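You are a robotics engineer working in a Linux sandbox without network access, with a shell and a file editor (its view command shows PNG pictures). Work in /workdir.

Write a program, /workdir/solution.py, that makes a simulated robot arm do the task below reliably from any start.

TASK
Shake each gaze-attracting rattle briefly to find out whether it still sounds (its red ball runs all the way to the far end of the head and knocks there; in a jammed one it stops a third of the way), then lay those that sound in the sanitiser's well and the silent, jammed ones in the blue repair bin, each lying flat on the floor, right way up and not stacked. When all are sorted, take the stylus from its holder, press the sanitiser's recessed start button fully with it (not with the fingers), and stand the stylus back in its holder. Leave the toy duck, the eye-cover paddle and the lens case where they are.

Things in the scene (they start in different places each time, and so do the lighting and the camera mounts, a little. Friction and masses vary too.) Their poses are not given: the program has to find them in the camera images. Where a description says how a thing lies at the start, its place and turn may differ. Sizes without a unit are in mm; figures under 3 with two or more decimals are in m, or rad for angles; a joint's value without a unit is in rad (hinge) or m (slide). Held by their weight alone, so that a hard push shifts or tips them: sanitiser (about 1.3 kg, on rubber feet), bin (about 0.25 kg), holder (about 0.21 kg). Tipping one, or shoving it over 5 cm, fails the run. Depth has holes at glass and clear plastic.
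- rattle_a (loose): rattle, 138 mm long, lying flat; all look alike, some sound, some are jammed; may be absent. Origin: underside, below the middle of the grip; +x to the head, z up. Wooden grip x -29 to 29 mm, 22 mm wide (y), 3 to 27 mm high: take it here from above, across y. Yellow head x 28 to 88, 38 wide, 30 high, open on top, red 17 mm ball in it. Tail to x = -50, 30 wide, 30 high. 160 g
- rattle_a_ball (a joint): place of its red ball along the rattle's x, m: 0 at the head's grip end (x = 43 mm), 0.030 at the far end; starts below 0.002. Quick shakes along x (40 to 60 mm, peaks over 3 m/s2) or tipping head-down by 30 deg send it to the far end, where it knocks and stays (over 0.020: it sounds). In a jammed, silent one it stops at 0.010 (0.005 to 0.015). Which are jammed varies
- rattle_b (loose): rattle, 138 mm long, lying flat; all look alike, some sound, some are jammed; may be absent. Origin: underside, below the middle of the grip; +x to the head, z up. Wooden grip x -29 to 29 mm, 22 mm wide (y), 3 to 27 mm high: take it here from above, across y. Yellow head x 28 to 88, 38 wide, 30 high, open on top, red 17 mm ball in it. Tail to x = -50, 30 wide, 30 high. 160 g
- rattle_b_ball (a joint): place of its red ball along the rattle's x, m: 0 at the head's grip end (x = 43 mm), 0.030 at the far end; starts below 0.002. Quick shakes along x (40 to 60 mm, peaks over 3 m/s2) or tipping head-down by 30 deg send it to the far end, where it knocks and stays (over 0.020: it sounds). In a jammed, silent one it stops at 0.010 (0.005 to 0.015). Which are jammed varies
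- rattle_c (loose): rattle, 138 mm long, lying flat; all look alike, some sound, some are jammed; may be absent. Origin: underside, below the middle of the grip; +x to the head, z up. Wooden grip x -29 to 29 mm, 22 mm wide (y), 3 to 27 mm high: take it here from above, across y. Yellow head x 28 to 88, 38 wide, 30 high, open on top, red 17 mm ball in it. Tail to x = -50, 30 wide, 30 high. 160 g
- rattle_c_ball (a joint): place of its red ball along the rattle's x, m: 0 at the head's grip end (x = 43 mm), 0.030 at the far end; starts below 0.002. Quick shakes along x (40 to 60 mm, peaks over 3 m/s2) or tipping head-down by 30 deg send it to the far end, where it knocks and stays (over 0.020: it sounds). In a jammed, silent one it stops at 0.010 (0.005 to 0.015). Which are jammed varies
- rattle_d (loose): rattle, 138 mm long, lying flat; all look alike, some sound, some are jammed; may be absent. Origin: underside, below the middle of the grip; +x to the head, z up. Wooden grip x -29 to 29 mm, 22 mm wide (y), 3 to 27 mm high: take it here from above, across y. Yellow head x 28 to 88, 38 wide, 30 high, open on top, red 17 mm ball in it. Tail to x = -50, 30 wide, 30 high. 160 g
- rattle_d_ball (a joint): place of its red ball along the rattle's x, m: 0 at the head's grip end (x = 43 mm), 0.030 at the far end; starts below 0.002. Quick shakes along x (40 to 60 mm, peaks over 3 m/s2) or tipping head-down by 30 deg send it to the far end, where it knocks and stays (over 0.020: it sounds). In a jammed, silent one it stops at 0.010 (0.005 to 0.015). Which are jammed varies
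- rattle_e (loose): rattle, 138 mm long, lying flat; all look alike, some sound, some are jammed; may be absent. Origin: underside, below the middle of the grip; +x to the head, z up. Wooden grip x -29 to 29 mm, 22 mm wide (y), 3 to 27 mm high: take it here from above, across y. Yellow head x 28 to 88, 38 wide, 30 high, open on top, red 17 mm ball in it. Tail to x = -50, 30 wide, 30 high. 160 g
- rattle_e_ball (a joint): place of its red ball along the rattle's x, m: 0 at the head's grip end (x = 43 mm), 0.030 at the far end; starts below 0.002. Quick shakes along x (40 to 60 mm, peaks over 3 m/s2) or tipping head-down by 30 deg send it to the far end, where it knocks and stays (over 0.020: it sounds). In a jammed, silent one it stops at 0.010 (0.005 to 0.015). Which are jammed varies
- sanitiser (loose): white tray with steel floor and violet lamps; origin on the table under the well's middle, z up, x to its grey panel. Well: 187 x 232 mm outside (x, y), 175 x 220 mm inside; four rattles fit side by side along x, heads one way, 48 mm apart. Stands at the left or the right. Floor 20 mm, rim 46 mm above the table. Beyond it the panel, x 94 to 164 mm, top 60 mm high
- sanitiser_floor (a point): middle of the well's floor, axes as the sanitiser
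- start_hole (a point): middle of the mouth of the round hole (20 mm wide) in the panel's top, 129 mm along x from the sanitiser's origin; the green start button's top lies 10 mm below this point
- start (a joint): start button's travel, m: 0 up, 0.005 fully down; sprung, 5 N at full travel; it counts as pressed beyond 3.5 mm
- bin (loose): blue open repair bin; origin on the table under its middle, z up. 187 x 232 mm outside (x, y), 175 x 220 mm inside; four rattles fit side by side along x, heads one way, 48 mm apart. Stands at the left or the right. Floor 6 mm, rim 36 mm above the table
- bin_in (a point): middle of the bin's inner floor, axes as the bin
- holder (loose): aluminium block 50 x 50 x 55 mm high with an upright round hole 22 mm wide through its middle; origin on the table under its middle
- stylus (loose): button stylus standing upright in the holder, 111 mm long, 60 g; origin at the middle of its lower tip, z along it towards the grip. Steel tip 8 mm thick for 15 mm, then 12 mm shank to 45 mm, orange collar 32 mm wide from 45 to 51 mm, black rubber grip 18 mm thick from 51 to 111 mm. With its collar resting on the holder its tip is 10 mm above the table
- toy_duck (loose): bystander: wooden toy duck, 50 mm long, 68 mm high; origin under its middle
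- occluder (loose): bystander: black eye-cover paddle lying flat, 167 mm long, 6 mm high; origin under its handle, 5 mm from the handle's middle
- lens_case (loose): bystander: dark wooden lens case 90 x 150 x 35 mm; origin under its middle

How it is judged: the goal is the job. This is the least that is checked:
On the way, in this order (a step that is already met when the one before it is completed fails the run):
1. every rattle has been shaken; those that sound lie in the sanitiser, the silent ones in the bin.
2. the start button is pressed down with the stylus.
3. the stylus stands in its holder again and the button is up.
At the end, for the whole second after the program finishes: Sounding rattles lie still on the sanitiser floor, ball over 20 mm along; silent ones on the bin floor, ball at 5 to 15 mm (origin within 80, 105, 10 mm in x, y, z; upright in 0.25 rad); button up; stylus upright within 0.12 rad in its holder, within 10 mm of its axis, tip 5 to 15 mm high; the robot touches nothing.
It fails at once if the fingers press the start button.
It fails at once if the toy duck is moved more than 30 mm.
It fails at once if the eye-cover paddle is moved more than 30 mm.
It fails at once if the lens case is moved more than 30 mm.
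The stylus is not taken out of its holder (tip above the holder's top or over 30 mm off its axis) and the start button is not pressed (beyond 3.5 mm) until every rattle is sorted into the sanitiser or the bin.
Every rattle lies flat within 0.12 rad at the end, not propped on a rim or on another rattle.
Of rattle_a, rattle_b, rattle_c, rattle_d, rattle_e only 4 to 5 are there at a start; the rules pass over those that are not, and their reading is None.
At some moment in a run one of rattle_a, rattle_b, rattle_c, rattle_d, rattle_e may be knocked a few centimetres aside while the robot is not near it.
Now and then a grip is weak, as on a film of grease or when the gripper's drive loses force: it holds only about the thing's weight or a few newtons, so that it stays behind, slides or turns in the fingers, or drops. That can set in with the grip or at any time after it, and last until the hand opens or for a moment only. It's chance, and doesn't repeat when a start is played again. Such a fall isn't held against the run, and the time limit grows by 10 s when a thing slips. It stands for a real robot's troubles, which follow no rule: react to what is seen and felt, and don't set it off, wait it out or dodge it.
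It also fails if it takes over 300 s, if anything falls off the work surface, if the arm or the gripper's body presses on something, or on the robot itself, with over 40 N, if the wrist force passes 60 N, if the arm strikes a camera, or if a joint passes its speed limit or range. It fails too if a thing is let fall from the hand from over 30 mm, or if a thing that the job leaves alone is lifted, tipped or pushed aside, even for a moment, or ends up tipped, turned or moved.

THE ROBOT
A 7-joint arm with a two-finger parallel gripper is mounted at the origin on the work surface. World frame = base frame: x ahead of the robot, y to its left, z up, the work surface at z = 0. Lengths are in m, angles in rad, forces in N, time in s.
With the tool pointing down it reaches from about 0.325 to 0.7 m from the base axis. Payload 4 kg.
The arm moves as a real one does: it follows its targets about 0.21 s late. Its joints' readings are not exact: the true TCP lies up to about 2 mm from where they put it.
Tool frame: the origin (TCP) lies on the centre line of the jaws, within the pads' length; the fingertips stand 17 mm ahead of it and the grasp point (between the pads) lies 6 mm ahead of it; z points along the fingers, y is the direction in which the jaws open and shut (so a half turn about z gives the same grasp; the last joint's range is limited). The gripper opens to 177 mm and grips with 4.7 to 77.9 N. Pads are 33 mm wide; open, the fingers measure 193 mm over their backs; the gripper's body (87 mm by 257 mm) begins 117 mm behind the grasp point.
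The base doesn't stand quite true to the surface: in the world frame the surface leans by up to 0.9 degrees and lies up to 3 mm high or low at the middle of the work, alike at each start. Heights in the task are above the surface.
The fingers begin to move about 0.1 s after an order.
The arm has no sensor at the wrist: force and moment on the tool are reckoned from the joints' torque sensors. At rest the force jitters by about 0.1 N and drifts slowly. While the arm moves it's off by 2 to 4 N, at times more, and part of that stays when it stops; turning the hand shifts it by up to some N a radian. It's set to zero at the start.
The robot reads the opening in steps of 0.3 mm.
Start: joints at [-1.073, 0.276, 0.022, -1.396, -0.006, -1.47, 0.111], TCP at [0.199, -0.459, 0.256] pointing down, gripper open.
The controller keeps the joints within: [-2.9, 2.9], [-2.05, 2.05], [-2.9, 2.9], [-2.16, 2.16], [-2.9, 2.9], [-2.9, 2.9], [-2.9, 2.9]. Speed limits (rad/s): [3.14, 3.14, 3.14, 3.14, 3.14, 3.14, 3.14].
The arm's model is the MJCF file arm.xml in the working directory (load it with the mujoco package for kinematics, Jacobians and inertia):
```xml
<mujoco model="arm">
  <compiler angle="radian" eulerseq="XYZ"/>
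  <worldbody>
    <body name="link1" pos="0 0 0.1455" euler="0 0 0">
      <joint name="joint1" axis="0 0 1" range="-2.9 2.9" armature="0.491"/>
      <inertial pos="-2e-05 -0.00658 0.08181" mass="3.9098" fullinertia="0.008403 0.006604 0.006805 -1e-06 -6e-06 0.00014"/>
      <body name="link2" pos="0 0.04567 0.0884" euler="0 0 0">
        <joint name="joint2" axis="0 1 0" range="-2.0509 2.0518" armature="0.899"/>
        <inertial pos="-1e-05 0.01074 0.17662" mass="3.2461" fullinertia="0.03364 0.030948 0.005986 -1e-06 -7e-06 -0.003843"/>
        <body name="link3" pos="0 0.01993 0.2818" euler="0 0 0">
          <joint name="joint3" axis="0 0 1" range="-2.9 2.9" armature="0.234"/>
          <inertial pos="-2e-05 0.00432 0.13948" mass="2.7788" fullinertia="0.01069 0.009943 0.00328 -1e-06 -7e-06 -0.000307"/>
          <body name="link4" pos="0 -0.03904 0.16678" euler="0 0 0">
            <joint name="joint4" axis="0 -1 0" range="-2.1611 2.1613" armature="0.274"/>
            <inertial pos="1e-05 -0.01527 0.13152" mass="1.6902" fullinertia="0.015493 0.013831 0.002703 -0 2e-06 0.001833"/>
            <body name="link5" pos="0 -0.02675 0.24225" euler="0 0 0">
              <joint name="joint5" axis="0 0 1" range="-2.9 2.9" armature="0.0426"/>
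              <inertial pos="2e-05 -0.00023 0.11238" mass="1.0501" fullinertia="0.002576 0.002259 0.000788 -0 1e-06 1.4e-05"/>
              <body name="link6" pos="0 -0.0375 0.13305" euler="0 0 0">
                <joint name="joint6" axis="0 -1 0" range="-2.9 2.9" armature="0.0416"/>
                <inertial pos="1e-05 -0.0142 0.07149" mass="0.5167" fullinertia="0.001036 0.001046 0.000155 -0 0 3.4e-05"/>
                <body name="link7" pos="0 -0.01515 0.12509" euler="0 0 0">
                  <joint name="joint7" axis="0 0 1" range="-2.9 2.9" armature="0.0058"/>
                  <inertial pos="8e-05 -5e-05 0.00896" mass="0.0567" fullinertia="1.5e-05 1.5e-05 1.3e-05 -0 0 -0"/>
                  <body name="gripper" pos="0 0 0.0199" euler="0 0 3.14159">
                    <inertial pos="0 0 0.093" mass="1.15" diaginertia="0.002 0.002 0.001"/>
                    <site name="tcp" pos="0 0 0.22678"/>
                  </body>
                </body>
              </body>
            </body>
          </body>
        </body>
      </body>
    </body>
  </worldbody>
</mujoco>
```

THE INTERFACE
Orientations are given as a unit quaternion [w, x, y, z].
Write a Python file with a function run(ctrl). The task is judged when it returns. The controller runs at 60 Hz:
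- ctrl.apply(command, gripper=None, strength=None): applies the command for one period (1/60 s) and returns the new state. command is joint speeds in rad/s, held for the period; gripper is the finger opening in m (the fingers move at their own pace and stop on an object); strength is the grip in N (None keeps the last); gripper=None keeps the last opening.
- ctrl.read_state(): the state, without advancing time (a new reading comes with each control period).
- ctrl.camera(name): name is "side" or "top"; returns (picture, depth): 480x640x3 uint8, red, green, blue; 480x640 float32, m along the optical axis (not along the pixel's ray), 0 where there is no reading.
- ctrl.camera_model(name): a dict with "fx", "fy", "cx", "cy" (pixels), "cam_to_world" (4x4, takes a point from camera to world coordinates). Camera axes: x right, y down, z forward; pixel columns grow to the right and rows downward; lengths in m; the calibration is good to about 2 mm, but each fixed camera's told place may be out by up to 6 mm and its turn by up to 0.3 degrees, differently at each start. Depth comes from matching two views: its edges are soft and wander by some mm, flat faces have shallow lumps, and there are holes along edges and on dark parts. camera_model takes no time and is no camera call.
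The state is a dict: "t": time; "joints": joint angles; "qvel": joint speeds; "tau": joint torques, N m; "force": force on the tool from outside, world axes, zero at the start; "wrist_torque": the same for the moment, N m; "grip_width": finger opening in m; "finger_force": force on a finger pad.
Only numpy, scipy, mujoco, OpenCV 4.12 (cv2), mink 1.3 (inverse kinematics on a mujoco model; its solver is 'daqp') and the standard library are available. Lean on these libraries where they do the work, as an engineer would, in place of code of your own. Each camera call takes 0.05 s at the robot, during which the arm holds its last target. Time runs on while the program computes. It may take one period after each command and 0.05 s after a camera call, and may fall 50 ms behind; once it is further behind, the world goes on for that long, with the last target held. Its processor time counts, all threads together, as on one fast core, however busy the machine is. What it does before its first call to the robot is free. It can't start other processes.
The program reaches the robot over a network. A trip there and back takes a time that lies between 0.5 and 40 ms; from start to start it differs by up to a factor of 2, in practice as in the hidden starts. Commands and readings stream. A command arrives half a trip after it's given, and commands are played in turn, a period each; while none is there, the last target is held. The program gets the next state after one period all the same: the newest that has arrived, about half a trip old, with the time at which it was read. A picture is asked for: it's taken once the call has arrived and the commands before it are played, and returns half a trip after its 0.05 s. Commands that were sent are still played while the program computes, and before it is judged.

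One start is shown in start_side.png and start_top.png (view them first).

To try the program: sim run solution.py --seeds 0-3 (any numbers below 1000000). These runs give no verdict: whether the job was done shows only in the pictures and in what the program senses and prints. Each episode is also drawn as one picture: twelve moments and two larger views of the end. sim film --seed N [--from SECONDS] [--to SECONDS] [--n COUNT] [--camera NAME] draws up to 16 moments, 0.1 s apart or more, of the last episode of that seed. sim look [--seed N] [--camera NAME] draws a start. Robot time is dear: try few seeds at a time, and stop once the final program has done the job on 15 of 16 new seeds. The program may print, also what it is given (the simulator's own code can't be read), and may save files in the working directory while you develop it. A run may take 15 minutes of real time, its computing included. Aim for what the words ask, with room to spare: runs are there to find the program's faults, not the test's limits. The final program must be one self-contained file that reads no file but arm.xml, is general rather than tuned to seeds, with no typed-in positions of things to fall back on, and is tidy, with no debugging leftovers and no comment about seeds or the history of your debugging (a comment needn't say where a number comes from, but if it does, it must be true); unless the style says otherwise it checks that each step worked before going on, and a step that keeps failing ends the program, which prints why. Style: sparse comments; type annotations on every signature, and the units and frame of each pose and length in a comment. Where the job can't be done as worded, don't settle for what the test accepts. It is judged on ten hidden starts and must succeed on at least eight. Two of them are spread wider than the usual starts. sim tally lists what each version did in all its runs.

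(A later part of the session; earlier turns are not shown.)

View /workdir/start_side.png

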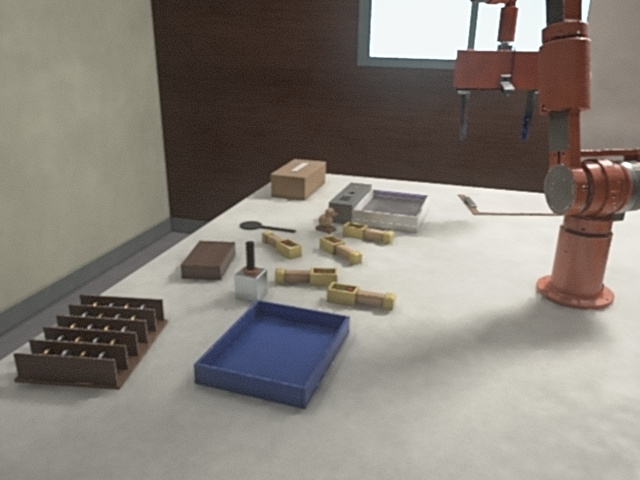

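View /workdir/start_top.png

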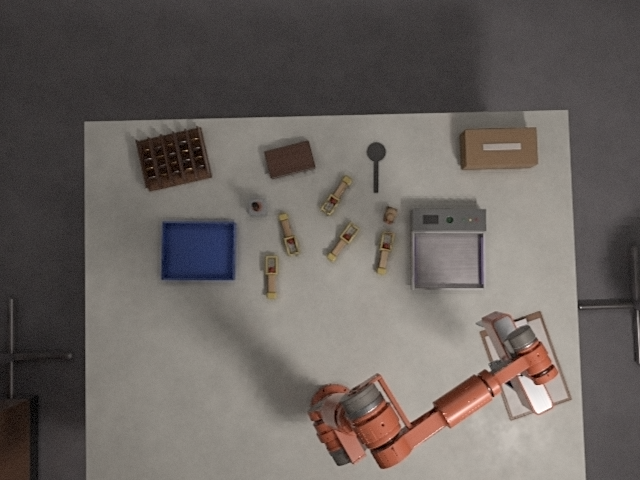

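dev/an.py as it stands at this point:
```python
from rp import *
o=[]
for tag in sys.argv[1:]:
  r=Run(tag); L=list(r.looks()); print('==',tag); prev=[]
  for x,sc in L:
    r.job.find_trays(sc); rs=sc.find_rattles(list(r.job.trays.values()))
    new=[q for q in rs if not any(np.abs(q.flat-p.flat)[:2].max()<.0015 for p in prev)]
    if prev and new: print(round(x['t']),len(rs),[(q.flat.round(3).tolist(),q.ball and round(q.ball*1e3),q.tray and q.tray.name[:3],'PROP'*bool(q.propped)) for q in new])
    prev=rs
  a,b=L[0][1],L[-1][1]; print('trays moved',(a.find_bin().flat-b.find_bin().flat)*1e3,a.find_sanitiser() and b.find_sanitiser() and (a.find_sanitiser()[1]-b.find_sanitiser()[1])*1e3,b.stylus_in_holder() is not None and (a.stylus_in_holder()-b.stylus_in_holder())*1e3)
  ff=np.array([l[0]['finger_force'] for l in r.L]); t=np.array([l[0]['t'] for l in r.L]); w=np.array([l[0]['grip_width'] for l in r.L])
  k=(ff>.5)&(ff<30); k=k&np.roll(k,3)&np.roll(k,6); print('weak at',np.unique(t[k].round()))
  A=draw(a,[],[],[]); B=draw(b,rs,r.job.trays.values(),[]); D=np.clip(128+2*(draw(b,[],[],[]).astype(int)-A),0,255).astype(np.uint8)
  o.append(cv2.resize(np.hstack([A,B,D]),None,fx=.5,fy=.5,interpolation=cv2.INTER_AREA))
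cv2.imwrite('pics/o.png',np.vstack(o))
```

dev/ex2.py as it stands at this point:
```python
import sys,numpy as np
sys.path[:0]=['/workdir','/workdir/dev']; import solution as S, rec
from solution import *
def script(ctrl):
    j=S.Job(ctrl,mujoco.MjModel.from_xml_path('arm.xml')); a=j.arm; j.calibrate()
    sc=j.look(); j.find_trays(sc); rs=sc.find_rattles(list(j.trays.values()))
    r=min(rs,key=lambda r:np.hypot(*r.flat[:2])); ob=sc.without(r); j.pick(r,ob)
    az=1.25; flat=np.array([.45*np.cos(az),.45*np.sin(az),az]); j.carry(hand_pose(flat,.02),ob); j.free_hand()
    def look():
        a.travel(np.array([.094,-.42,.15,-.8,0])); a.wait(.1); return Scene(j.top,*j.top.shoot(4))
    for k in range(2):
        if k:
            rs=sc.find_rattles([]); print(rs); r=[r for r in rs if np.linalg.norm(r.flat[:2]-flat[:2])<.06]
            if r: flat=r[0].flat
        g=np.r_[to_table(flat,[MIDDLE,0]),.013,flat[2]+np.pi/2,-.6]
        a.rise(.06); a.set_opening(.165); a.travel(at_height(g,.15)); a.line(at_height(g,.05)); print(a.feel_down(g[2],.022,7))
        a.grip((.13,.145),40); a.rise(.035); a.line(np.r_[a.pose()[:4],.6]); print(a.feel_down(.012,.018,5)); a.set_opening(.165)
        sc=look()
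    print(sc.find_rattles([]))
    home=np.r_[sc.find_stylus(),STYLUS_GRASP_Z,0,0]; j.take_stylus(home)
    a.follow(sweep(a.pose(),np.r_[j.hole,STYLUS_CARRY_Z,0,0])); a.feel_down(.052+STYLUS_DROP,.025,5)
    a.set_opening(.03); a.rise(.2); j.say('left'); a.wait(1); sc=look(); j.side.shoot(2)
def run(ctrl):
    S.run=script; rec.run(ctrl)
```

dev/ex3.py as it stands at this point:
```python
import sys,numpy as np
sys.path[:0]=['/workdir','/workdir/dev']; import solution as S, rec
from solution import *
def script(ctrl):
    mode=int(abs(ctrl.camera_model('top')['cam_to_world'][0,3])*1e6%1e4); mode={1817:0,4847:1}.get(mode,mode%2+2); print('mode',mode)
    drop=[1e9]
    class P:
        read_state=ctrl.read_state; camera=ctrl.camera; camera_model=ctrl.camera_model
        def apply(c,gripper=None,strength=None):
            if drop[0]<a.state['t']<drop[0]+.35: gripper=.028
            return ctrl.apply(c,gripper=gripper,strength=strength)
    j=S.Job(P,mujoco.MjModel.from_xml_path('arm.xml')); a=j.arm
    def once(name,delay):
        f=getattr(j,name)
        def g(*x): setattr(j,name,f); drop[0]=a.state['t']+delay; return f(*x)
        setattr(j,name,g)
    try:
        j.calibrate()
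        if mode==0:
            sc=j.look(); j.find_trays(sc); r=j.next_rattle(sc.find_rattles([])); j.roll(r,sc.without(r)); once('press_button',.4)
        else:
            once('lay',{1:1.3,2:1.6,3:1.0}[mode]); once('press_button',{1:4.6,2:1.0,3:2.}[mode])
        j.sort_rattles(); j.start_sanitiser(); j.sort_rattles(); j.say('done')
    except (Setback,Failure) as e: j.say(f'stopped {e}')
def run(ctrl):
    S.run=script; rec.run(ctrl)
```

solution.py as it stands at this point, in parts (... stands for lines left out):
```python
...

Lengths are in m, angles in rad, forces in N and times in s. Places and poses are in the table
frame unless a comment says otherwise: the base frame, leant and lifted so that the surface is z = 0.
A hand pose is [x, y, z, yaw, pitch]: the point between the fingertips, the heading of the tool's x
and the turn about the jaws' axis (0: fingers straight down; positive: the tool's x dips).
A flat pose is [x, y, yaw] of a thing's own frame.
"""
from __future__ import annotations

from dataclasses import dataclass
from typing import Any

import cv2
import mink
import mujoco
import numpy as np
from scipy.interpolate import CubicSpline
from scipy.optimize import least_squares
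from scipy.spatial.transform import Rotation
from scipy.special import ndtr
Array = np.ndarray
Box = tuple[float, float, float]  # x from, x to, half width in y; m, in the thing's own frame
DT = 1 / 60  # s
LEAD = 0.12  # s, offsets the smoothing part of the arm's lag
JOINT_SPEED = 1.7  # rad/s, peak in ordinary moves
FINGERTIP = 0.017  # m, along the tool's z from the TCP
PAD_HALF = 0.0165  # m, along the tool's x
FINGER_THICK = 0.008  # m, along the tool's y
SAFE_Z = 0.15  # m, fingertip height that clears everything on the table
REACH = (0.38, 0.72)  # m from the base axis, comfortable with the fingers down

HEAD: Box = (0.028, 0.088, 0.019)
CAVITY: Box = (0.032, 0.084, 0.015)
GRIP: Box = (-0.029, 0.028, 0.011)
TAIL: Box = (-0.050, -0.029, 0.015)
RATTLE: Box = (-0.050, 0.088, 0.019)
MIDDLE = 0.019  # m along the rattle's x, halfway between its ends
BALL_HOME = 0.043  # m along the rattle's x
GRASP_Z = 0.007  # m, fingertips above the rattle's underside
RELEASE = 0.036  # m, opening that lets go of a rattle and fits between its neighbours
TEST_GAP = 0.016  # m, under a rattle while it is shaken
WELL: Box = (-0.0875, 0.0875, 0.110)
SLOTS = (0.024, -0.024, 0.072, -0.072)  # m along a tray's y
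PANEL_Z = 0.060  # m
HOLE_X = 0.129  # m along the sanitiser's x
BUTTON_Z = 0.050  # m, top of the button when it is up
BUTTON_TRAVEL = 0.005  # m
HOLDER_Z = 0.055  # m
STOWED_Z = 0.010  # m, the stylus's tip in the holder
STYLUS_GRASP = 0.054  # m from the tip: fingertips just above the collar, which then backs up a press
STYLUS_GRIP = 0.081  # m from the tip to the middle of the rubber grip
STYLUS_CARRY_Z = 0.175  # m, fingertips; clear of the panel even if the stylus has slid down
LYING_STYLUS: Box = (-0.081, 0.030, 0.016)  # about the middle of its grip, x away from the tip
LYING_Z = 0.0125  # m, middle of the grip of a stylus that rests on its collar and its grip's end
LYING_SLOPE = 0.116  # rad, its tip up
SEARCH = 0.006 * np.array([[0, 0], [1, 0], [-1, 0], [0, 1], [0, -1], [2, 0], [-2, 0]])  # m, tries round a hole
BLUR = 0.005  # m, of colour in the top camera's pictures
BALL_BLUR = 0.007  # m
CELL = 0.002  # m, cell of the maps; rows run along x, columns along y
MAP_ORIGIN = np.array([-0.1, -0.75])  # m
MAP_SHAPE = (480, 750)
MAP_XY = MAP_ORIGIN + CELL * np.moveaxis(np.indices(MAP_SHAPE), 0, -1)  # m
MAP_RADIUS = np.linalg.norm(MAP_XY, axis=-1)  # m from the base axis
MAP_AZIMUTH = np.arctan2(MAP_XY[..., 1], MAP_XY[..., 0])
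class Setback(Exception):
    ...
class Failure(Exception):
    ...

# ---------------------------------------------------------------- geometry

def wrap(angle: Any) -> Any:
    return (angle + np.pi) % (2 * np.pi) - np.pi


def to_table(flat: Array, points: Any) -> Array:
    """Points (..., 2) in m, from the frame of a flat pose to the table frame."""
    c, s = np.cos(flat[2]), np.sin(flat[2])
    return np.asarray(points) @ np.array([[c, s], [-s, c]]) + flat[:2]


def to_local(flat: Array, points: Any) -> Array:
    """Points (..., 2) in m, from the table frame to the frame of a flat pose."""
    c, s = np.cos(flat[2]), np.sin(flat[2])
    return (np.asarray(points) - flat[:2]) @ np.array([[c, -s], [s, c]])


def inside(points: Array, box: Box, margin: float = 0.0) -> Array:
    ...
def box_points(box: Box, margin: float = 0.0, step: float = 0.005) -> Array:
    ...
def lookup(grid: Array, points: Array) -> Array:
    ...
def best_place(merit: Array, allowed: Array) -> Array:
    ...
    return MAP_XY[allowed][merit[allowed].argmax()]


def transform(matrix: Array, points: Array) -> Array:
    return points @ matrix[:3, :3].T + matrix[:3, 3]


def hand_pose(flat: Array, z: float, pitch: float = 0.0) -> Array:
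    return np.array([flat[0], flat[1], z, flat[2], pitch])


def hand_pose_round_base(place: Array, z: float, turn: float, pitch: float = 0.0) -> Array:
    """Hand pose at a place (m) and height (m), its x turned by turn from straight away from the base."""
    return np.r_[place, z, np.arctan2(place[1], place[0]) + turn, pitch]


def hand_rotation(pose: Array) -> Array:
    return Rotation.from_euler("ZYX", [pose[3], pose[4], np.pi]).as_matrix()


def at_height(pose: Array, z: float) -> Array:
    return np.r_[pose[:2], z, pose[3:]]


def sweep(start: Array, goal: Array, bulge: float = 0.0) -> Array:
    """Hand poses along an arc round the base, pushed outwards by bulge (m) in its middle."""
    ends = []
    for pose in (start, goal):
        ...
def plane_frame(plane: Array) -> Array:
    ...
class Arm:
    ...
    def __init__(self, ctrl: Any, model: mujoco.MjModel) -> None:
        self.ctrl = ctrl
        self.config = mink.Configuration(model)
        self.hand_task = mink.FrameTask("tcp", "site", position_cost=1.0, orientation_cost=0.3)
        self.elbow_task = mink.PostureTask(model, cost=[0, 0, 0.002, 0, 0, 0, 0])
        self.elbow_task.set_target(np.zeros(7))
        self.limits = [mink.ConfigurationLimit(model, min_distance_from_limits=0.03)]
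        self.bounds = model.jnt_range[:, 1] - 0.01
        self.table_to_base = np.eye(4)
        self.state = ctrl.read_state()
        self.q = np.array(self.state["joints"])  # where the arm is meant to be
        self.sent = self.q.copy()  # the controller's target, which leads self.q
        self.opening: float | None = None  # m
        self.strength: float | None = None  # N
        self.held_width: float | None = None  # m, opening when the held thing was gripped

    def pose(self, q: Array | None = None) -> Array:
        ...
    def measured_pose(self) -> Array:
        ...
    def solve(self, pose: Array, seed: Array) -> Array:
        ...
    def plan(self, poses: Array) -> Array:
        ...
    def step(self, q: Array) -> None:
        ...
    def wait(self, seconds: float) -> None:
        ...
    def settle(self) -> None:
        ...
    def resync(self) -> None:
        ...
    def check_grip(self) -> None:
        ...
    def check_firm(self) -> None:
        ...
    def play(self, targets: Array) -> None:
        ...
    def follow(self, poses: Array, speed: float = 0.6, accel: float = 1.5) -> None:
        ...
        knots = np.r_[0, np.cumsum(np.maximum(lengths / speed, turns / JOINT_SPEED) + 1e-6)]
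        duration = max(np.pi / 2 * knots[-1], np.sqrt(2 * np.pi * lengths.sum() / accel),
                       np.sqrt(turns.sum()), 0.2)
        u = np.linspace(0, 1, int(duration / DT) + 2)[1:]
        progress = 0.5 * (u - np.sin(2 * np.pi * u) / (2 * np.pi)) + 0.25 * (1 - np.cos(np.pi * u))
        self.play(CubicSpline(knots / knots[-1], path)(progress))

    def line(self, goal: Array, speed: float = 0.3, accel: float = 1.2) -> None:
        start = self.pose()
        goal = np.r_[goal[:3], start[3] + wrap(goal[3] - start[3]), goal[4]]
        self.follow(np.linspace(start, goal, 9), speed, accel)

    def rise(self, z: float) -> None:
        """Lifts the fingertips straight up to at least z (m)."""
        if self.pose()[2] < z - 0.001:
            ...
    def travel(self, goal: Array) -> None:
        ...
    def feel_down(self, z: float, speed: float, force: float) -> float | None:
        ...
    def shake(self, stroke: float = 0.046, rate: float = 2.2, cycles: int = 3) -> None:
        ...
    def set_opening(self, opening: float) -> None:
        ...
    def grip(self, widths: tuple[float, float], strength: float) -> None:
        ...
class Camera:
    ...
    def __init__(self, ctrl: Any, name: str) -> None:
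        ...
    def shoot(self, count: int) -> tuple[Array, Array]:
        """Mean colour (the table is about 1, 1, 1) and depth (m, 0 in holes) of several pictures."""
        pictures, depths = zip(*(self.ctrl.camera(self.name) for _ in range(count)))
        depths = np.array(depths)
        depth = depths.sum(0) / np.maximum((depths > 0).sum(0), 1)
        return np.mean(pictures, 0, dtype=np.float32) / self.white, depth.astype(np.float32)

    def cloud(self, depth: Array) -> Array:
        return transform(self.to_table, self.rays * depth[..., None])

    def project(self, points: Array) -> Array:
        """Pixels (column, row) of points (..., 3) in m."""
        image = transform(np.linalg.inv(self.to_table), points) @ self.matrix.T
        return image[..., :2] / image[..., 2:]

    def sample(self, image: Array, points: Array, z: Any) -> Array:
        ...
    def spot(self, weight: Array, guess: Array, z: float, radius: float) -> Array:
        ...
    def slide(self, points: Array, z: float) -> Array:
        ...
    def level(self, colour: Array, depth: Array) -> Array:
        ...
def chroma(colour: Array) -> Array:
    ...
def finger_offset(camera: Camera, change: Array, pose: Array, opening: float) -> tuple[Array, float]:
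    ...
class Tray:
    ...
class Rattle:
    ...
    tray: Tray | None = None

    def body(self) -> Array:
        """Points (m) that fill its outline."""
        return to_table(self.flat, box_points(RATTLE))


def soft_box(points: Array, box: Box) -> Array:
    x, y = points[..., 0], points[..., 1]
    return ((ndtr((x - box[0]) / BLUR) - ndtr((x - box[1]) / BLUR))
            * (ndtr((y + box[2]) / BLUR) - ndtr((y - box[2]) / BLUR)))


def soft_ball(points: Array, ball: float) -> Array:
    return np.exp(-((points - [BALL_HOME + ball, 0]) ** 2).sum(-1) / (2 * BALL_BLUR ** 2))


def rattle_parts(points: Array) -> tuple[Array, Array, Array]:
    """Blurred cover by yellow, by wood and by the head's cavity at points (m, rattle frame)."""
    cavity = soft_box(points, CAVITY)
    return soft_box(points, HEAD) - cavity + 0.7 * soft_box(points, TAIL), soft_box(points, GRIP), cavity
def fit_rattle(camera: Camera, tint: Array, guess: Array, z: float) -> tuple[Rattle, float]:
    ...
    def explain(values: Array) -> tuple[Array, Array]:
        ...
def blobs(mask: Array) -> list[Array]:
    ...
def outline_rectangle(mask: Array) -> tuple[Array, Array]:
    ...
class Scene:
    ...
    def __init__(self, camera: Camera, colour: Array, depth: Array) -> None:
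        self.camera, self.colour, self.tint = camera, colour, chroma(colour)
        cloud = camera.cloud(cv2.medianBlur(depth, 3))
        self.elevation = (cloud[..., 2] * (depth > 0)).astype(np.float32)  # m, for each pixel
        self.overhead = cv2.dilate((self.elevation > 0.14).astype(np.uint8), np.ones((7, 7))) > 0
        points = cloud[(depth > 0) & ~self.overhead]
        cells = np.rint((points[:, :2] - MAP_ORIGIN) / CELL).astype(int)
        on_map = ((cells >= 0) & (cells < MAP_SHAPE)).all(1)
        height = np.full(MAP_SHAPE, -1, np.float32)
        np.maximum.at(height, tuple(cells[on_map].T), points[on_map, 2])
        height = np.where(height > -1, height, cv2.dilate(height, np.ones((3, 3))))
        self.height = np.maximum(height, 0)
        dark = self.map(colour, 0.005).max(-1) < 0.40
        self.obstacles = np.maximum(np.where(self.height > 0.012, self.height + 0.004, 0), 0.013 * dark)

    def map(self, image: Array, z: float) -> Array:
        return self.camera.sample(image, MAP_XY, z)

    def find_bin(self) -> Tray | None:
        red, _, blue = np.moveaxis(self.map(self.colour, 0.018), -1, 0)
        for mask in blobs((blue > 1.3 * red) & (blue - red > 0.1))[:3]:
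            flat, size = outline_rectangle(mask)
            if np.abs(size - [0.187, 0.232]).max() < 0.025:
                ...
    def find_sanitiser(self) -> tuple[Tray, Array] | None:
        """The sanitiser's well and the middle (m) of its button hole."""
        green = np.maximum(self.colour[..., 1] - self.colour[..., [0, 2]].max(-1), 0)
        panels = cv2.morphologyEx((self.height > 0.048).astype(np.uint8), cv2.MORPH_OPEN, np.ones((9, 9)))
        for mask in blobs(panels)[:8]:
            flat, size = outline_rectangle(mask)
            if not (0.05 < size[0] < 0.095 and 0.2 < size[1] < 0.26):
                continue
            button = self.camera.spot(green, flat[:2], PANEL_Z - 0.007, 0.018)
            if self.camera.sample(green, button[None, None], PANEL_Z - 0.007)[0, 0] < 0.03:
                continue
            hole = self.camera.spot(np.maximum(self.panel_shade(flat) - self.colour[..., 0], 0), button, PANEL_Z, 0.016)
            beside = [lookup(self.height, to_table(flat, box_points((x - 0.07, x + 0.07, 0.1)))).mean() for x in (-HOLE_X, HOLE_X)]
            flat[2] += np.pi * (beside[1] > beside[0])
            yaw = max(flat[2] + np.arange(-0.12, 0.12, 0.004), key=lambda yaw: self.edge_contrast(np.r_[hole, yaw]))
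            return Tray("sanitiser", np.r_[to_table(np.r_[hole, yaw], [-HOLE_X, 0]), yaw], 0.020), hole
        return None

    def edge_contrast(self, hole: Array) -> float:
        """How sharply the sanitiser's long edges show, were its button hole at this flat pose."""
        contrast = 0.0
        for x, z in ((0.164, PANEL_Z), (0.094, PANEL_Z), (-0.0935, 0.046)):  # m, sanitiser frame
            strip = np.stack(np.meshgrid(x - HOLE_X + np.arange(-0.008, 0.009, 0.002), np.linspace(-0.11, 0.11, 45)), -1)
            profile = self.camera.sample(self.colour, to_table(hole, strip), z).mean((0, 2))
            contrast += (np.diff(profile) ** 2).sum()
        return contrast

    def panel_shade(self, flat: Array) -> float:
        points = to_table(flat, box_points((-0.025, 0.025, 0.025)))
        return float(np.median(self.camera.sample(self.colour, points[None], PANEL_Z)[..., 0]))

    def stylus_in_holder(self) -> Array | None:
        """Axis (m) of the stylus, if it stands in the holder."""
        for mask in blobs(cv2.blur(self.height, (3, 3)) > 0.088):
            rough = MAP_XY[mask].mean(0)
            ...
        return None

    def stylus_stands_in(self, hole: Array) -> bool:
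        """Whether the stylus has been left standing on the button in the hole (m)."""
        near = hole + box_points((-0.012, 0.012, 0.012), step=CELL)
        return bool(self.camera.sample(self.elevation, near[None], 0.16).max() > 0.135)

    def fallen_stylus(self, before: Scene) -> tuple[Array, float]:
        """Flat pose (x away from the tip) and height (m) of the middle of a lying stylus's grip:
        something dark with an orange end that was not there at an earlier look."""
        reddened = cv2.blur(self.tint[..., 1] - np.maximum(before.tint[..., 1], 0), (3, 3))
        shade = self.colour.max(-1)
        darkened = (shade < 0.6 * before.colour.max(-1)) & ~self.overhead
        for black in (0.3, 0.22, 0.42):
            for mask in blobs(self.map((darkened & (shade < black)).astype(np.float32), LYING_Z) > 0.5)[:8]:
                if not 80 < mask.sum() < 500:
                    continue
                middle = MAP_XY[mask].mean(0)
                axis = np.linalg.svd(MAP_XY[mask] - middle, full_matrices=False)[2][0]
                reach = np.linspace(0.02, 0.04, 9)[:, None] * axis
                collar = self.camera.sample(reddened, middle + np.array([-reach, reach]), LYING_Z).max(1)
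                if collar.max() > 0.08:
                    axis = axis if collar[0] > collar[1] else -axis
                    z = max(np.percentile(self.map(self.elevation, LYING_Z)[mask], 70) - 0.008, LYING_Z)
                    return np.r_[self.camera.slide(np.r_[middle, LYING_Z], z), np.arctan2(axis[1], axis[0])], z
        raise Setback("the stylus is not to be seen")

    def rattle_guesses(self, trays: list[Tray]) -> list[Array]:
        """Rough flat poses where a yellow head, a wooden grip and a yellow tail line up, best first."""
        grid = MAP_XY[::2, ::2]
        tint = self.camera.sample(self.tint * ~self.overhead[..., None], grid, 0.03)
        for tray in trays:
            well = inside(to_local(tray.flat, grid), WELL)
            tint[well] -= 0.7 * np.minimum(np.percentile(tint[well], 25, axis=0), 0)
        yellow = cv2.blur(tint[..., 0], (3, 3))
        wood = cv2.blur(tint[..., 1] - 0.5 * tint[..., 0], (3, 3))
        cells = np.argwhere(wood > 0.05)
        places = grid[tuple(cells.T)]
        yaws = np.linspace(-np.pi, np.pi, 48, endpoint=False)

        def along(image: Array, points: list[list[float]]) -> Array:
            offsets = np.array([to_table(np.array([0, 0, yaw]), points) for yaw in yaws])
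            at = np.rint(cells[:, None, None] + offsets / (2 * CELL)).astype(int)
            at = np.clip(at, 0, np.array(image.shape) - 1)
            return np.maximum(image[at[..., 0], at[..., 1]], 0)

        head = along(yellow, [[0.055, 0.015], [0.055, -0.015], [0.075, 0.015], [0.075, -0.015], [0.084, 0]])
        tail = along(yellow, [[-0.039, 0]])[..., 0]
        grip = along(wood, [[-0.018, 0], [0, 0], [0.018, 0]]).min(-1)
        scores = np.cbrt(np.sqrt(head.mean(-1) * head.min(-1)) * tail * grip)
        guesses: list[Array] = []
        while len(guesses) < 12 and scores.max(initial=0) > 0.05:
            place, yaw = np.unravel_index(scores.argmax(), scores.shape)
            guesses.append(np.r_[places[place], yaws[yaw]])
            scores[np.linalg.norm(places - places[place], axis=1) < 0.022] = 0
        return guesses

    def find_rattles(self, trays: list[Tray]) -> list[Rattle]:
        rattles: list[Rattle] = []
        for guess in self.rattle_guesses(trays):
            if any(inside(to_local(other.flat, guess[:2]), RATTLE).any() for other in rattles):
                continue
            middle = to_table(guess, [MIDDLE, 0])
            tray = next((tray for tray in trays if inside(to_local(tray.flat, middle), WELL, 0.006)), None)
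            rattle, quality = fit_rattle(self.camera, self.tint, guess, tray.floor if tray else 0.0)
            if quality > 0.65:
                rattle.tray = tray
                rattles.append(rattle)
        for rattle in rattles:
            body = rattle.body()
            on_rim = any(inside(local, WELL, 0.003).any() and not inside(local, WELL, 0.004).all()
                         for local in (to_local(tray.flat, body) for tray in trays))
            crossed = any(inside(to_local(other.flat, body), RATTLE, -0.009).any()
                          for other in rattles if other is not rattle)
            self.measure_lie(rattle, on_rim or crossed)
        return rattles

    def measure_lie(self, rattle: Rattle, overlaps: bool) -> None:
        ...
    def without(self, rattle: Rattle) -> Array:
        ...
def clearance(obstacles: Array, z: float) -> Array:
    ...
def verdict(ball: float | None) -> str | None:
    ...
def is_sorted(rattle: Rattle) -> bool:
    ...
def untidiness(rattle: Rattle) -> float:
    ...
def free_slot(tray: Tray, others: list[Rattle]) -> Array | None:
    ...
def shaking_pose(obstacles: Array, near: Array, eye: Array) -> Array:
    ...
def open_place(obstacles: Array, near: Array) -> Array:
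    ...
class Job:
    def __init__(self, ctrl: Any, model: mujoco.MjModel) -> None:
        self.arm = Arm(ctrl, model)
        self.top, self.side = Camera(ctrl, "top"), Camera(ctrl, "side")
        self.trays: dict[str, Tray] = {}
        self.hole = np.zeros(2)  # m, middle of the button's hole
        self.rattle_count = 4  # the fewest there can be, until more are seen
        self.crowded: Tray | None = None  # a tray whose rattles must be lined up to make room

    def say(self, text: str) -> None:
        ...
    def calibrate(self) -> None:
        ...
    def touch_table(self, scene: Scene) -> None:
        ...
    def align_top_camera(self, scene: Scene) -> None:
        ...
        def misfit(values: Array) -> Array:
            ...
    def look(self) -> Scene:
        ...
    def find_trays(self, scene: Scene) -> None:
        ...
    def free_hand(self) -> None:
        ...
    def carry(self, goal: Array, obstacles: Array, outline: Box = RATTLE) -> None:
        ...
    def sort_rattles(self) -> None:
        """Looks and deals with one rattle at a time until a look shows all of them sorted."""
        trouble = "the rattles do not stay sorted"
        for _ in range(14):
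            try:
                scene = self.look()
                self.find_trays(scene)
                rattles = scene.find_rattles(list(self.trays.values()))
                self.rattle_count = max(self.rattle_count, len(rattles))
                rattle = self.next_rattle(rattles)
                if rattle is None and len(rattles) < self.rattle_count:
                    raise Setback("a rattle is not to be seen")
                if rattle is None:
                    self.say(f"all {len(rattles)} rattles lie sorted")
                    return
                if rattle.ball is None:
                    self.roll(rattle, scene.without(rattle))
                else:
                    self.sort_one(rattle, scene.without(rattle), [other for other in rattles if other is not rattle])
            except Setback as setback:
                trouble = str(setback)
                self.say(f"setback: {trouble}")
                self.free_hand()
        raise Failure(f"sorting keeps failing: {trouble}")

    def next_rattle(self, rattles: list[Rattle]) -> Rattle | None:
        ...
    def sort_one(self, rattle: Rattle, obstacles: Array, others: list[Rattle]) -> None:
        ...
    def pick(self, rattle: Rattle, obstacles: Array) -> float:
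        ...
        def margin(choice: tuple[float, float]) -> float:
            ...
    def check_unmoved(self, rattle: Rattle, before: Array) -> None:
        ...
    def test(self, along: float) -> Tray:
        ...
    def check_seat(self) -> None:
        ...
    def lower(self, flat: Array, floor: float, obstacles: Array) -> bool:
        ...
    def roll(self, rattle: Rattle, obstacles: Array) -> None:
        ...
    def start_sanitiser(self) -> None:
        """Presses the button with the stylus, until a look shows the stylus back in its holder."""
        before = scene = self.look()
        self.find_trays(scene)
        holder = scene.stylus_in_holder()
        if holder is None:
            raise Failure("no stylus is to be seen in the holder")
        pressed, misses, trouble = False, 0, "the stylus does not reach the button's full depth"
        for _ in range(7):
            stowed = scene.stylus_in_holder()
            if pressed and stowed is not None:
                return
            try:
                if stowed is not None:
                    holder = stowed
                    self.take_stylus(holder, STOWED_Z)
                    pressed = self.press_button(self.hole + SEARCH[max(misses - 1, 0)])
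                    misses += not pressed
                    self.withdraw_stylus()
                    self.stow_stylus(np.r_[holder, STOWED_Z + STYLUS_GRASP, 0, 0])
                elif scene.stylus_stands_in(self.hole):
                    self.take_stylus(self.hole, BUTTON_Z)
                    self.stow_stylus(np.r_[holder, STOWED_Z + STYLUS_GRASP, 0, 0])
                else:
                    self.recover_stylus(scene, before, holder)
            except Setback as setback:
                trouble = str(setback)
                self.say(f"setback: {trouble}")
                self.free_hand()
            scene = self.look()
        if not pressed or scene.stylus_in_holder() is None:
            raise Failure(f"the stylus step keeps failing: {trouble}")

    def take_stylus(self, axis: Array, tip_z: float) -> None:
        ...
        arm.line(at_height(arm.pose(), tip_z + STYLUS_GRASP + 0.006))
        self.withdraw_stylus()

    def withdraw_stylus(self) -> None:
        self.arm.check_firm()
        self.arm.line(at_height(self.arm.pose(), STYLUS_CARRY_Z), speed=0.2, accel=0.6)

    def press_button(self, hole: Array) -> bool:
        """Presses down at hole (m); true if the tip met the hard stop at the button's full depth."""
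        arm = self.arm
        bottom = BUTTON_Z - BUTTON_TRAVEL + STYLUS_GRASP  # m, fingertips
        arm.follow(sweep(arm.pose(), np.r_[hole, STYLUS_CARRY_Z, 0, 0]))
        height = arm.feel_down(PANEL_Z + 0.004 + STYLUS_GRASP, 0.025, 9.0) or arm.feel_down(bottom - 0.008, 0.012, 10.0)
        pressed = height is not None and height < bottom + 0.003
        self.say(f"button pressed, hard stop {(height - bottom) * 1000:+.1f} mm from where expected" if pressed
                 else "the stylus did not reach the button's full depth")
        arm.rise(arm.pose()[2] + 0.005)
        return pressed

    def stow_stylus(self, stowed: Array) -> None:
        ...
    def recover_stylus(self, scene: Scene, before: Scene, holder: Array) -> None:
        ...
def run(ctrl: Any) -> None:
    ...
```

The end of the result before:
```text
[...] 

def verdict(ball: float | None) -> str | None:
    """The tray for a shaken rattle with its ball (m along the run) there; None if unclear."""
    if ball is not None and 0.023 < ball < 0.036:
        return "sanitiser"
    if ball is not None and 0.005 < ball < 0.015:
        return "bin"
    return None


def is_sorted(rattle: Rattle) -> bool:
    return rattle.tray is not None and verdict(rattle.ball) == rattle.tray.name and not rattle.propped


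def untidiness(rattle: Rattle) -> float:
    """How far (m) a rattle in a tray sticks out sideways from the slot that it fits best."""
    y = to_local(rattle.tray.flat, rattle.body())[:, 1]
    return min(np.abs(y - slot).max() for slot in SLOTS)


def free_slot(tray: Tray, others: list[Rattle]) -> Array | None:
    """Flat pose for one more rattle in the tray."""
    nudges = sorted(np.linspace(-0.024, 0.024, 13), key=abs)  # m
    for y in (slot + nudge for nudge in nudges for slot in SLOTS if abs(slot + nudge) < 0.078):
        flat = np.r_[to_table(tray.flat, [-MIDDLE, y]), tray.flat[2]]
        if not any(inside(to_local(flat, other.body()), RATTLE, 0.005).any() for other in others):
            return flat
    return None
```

```bash
cd /workdir; python - <<'E'
s=open('solution.py').read()
def rep(a,b):
    global s
    assert a in s,a
    s=s.replace(a,b)
rep("from __future__ import annotations\n\n",""); rep("before: Scene) -> tuple[Array, float]:",'before: "Scene") -> tuple[Array, float]:')
rep("len(guesses) < 12","len(guesses) < 18"); rep("quality > 0.65","quality > 0.6")
rep("        self.rattle_count = 4  # the fewest there can be, until more are seen\n","        self.rattle_count: int | None = None  # as at the first look\n")
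rep("self.rattle_count = max(self.rattle_count, len(rattles))","self.rattle_count = self.rattle_count or max(len(rattles), FEWEST_RATTLES)")
rep("HEAD: Box =","FEWEST_RATTLES = 4\nHEAD: Box =")
rep("height < bottom + 0.003","height < bottom + 0.007")
rep('''            beside = [lookup(self.height, to_table(flat, box_points((x - 0.07, x + 0.07, 0.1)))).mean() for x in (-HOLE_X, HOLE_X)]
            flat[2] += np.pi * (beside[1] > beside[0])
''','''            well = box_points(WELL, -0.02) - [HOLE_X, 0]
            if lookup(self.height, to_table(flat, -well)).mean() > lookup(self.height, to_table(flat, well)).mean():
                flat[2] += np.pi
''')
rep('''        contrast = 0.0
''','''        contrast = 0.0
        strip = np.stack(np.meshgrid(np.arange(-0.008, 0.009, 0.002), np.linspace(-0.11, 0.11, 45)), -1)
''')
rep('''            strip = np.stack(np.meshgrid(x - HOLE_X + np.arange(-0.008, 0.009, 0.002), np.linspace(-0.11, 0.11, 45)), -1)
            profile = self.camera.sample(self.colour, to_table(hole, strip), z).mean((0, 2))''','''            profile = self.camera.sample(self.colour, to_table(hole, strip + [x - HOLE_X, 0]), z).mean((0, 2))''')
rep("        self.bounds = model.jnt_range[:, 1] - 0.01\n","        self.bounds = model.jnt_range[:, 1] - 0.01  # rad\n")
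rep("    flat: Array\n    ball:","    flat: Array  # flat pose of its own frame\n    ball:")
rep("def soft_box(points: Array, box: Box) -> Array:\n",'def soft_box(points: Array, box: Box) -> Array:\n    """Blurred cover by a box at points (m, the box\'s frame)."""\n')
rep("def soft_ball(points: Array, ball: float) -> Array:\n",'def soft_ball(points: Array, ball: float) -> Array:\n    """Blurred cover at points (m, rattle frame) by the ball (m along its run)."""\n')
rep("    def cloud(self, depth: Array) -> Array:\n",'    def cloud(self, depth: Array) -> Array:\n        """A point (m) for each pixel of a depth picture (m)."""\n')
rep("    def map(self, image: Array, z: float) -> Array:\n",'    def map(self, image: Array, z: float) -> Array:\n        """A picture as a map, true for things at height z (m)."""\n')
rep("    def panel_shade(self, flat: Array) -> float:\n",'    def panel_shade(self, flat: Array) -> float:\n        """Typical red value of the panel whose middle is at this flat pose."""\n')
rep("        self.height = np.maximum(height, 0)\n","        self.height = np.maximum(height, 0)  # m\n")
rep("0.013 * dark)\n","0.013 * dark)  # m\n")
rep("    def line(self, goal: Array, speed: float = 0.3, accel: float = 1.2) -> None:\n",'    def line(self, goal: Array, speed: float = 0.3, accel: float = 1.2) -> None:\n        """Moves straight to a hand pose, within speed (m/s) and accel (m/s2)."""\n')
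rep("def hand_pose(flat: Array, z: float, pitch: float = 0.0) -> Array:\n",'def hand_pose(flat: Array, z: float, pitch: float = 0.0) -> Array:\n    """Hand pose over a flat pose, at height z (m)."""\n')
rep("def at_height(pose: Array, z: float) -> Array:\n",'def at_height(pose: Array, z: float) -> Array:\n    """The same hand pose at height z (m)."""\n')
rep('''"""Whether the stylus has been left standing on the button in the hole (m)."""''','''"""Whether the stylus has been left standing on the button, whose hole is there (m)."""''')
open('solution.py','w').write(s)
E
awk 'length>120{print FILENAME":"NR": "length}' solution.py
cat > dev/ex4.py <<'E'
import sys,numpy as np
sys.path[:0]=['/workdir','/workdir/dev']; import solution as S, rec
from solution import *
def script(ctrl):
    mode={1817:0,4847:1}[int(abs(ctrl.camera_model('top')['cam_to_world'][0,3])*1e6%1e4)]
    j=S.Job(ctrl,mujoco.MjModel.from_xml_path('arm.xml')); a=j.arm; low=j.lower; seen={}; n=[0]
    def lower(flat,floor,ob):
        n[0]+=1
        if mode==0 and n[0]==1:
            j.say('stage rim'); low(np.r_[to_table(flat,[.04,0]),flat[2]],floor,ob); return True
        if mode==0 and floor in seen and 'b' not in seen:
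            seen['b']=1; j.say('stage block'); return low(seen[floor]+[0,.012,0],floor,ob)
        if mode==1 and floor in seen and 'b' not in seen:
            seen['b']=1; j.say('stage stack'); low(seen[floor]+[0.0,-.02,.5],floor,ob); return True
        seen[floor]=flat; return low(flat,floor,ob)
    j.lower=lower; pb=j.press_button
    def press(h):
        j.press_button=pb; r=pb(h); raise Setback('staged weak')
    if mode==1: j.press_button=lambda h:(pb(h),setattr(j,'press_button',pb),setattr(a,'strength',200.))[0]
    if mode==1:
        fh=j.free_hand
        def free(): a.strength=40.; fh()
        j.free_hand=free
    try:
        j.calibrate(); j.sort_rattles(); j.start_sanitiser(); j.sort_rattles(); j.say('done')
    except (Setback,Failure) as e: j.say(f'stopped {e}')
def run(ctrl):
    S.run=script; rec.run(ctrl)
E
sed -i "s/setattr(a,'strength',200.))\[0\]/setattr(a,'check_firm',weak))[0]/; s/def free(): a.strength=40.; fh()/def free(): fh()/" dev/ex4.py; sed -i "s/^    def press(h):/    def weak():\n        del a.check_firm; raise Setback('staged weak')\n    def press(h):/" dev/ex4.py
rm -r data/r*; time sim run dev/ex4.py --seeds 2-3; python dev/an.py 1817 4847
```

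View /workdir/pics/o.png

```text
seed 2: ran (195.51 s, 3.36 s of it while the program computed)
  peaks (forces smoothed over 0.04 s; joint_speed as a share of its limit): {'wrist_N': 34.51, 'joint_speed': 0.66}
  printed:
    tag 1817
      20.4 s  top camera corrected by -8.7, -1.7 mm
      34.5 s  shaken: the ball is 8.9 mm along
      35.7 s  stage rim
      54.5 s  shaken: the ball is 7.6 mm along
      55.7 s  setback: the rattle has shifted in the fingers
      67.5 s  shaken: the ball is 9.2 mm along
      81.7 s  setback: the grip is weak
      94.0 s  shaken: the ball is 30.2 mm along
     112.4 s  shaken: the ball is 8.2 mm along
     113.6 s  stage block
     121.5 s  setback: something is in the way in the bin
     133.8 s  shaken: the ball is 9.3 mm along
     155.3 s  shaken: the ball is 30.1 mm along
     163.6 s  all 4 rattles lie sorted
     179.9 s  button pressed, hard stop -0.4 mm from where expected
     193.6 s  all 4 rattles lie sorted
     193.6 s  done
seed 3: ran (198.61 s, 3.5 s of it while the program computed)
  peaks (forces smoothed over 0.04 s; joint_speed as a share of its limit): {'wrist_N': 39.38, 'joint_speed': 0.64}
  printed:
    tag 4847
      21.9 s  top camera corrected by -0.4, +5.6 mm
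      34.4 s  shaken: the ball is 8.7 mm along
      51.3 s  shaken: the ball is 8.9 mm along
      52.4 s  stage stack
      69.5 s  shaken: the ball is 8.8 mm along
      70.7 s  setback: the rattle has shifted in the fingers
      82.1 s  shaken: the ball is 9.4 mm along
      95.6 s  setback: the thing slipped out of the fingers
     110.4 s  shaken: the ball is 30.5 mm along
     129.2 s  shaken: the ball is 28.7 mm along
     138.8 s  all 4 rattles lie sorted
     155.2 s  button pressed, hard stop -1.7 mm from where expected
     155.5 s  setback: staged weak
     158.7 s  the stylus has fallen
     196.6 s  all 4 rattles lie sorted
     196.6 s  done
seed 2 drawn, picture: /workdir/pics/film_39_2.png
seed 3 drawn, picture: /workdir/pics/film_39_3.png
2 run
== 1817
44 4 [([0.485, -0.247, -0.082], 6, 'bin', 'PROP')]
59 4 [([0.421, 0.11, -1.488], 9, None, '')]
76 4 [([0.444, -0.245, -0.051], 10, 'bin', ''), ([0.628, -0.126, -0.216], 2, None, '')]
85 4 [([0.534, 0.182, -0.556], 1, None, '')]
102 4 [([0.373, 0.449, -0.029], 30, 'san', '')]
125 4 [([0.6, 0.071, -1.874], 9, None, '')]
143 4 [([0.442, -0.29, -0.054], 11, 'bin', '')]
164 4 [([0.37, 0.402, -0.024], 30, 'san', '')]
trays moved [-4.0933  1.2394 13.4067] [0.139 0.096] [0.041  3.5955]
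weak at [ 7. 82. 83.]
== 4847
42 4 [([0.312, 0.401, -0.35], 12, 'bin', '')]
60 4 [([0.327, 0.327, 0.55], 9, 'bin', 'PROP'), ([0.318, 0.401, -0.377], 9, 'bin', 'PROP')]
74 4 [([0.315, 0.403, -0.356], 12, 'bin', ''), ([0.403, 0.109, -0.721], 10, None, '')]
89 4 [([0.324, 0.302, -0.034], 10, 'bin', '')]
120 4 [([0.347, -0.262, 0.015], 30, 'san', '')]
139 4 [([0.347, -0.311, -0.001], 30, 'san', '')]
175 4 [([0.346, -0.309, 0.022], 30, 'san', ''), ([0.35, -0.267, -0.057], 29, 'san', '')]
trays moved [-2.9103 -1.687   6.5317] [ 0.0826 -0.0498] [-2.3111  0.1313]
weak at [  7.  95. 157. 164. 165.]

real	10m37.756s
user	0m0.066s
sys	0m0.012s
```

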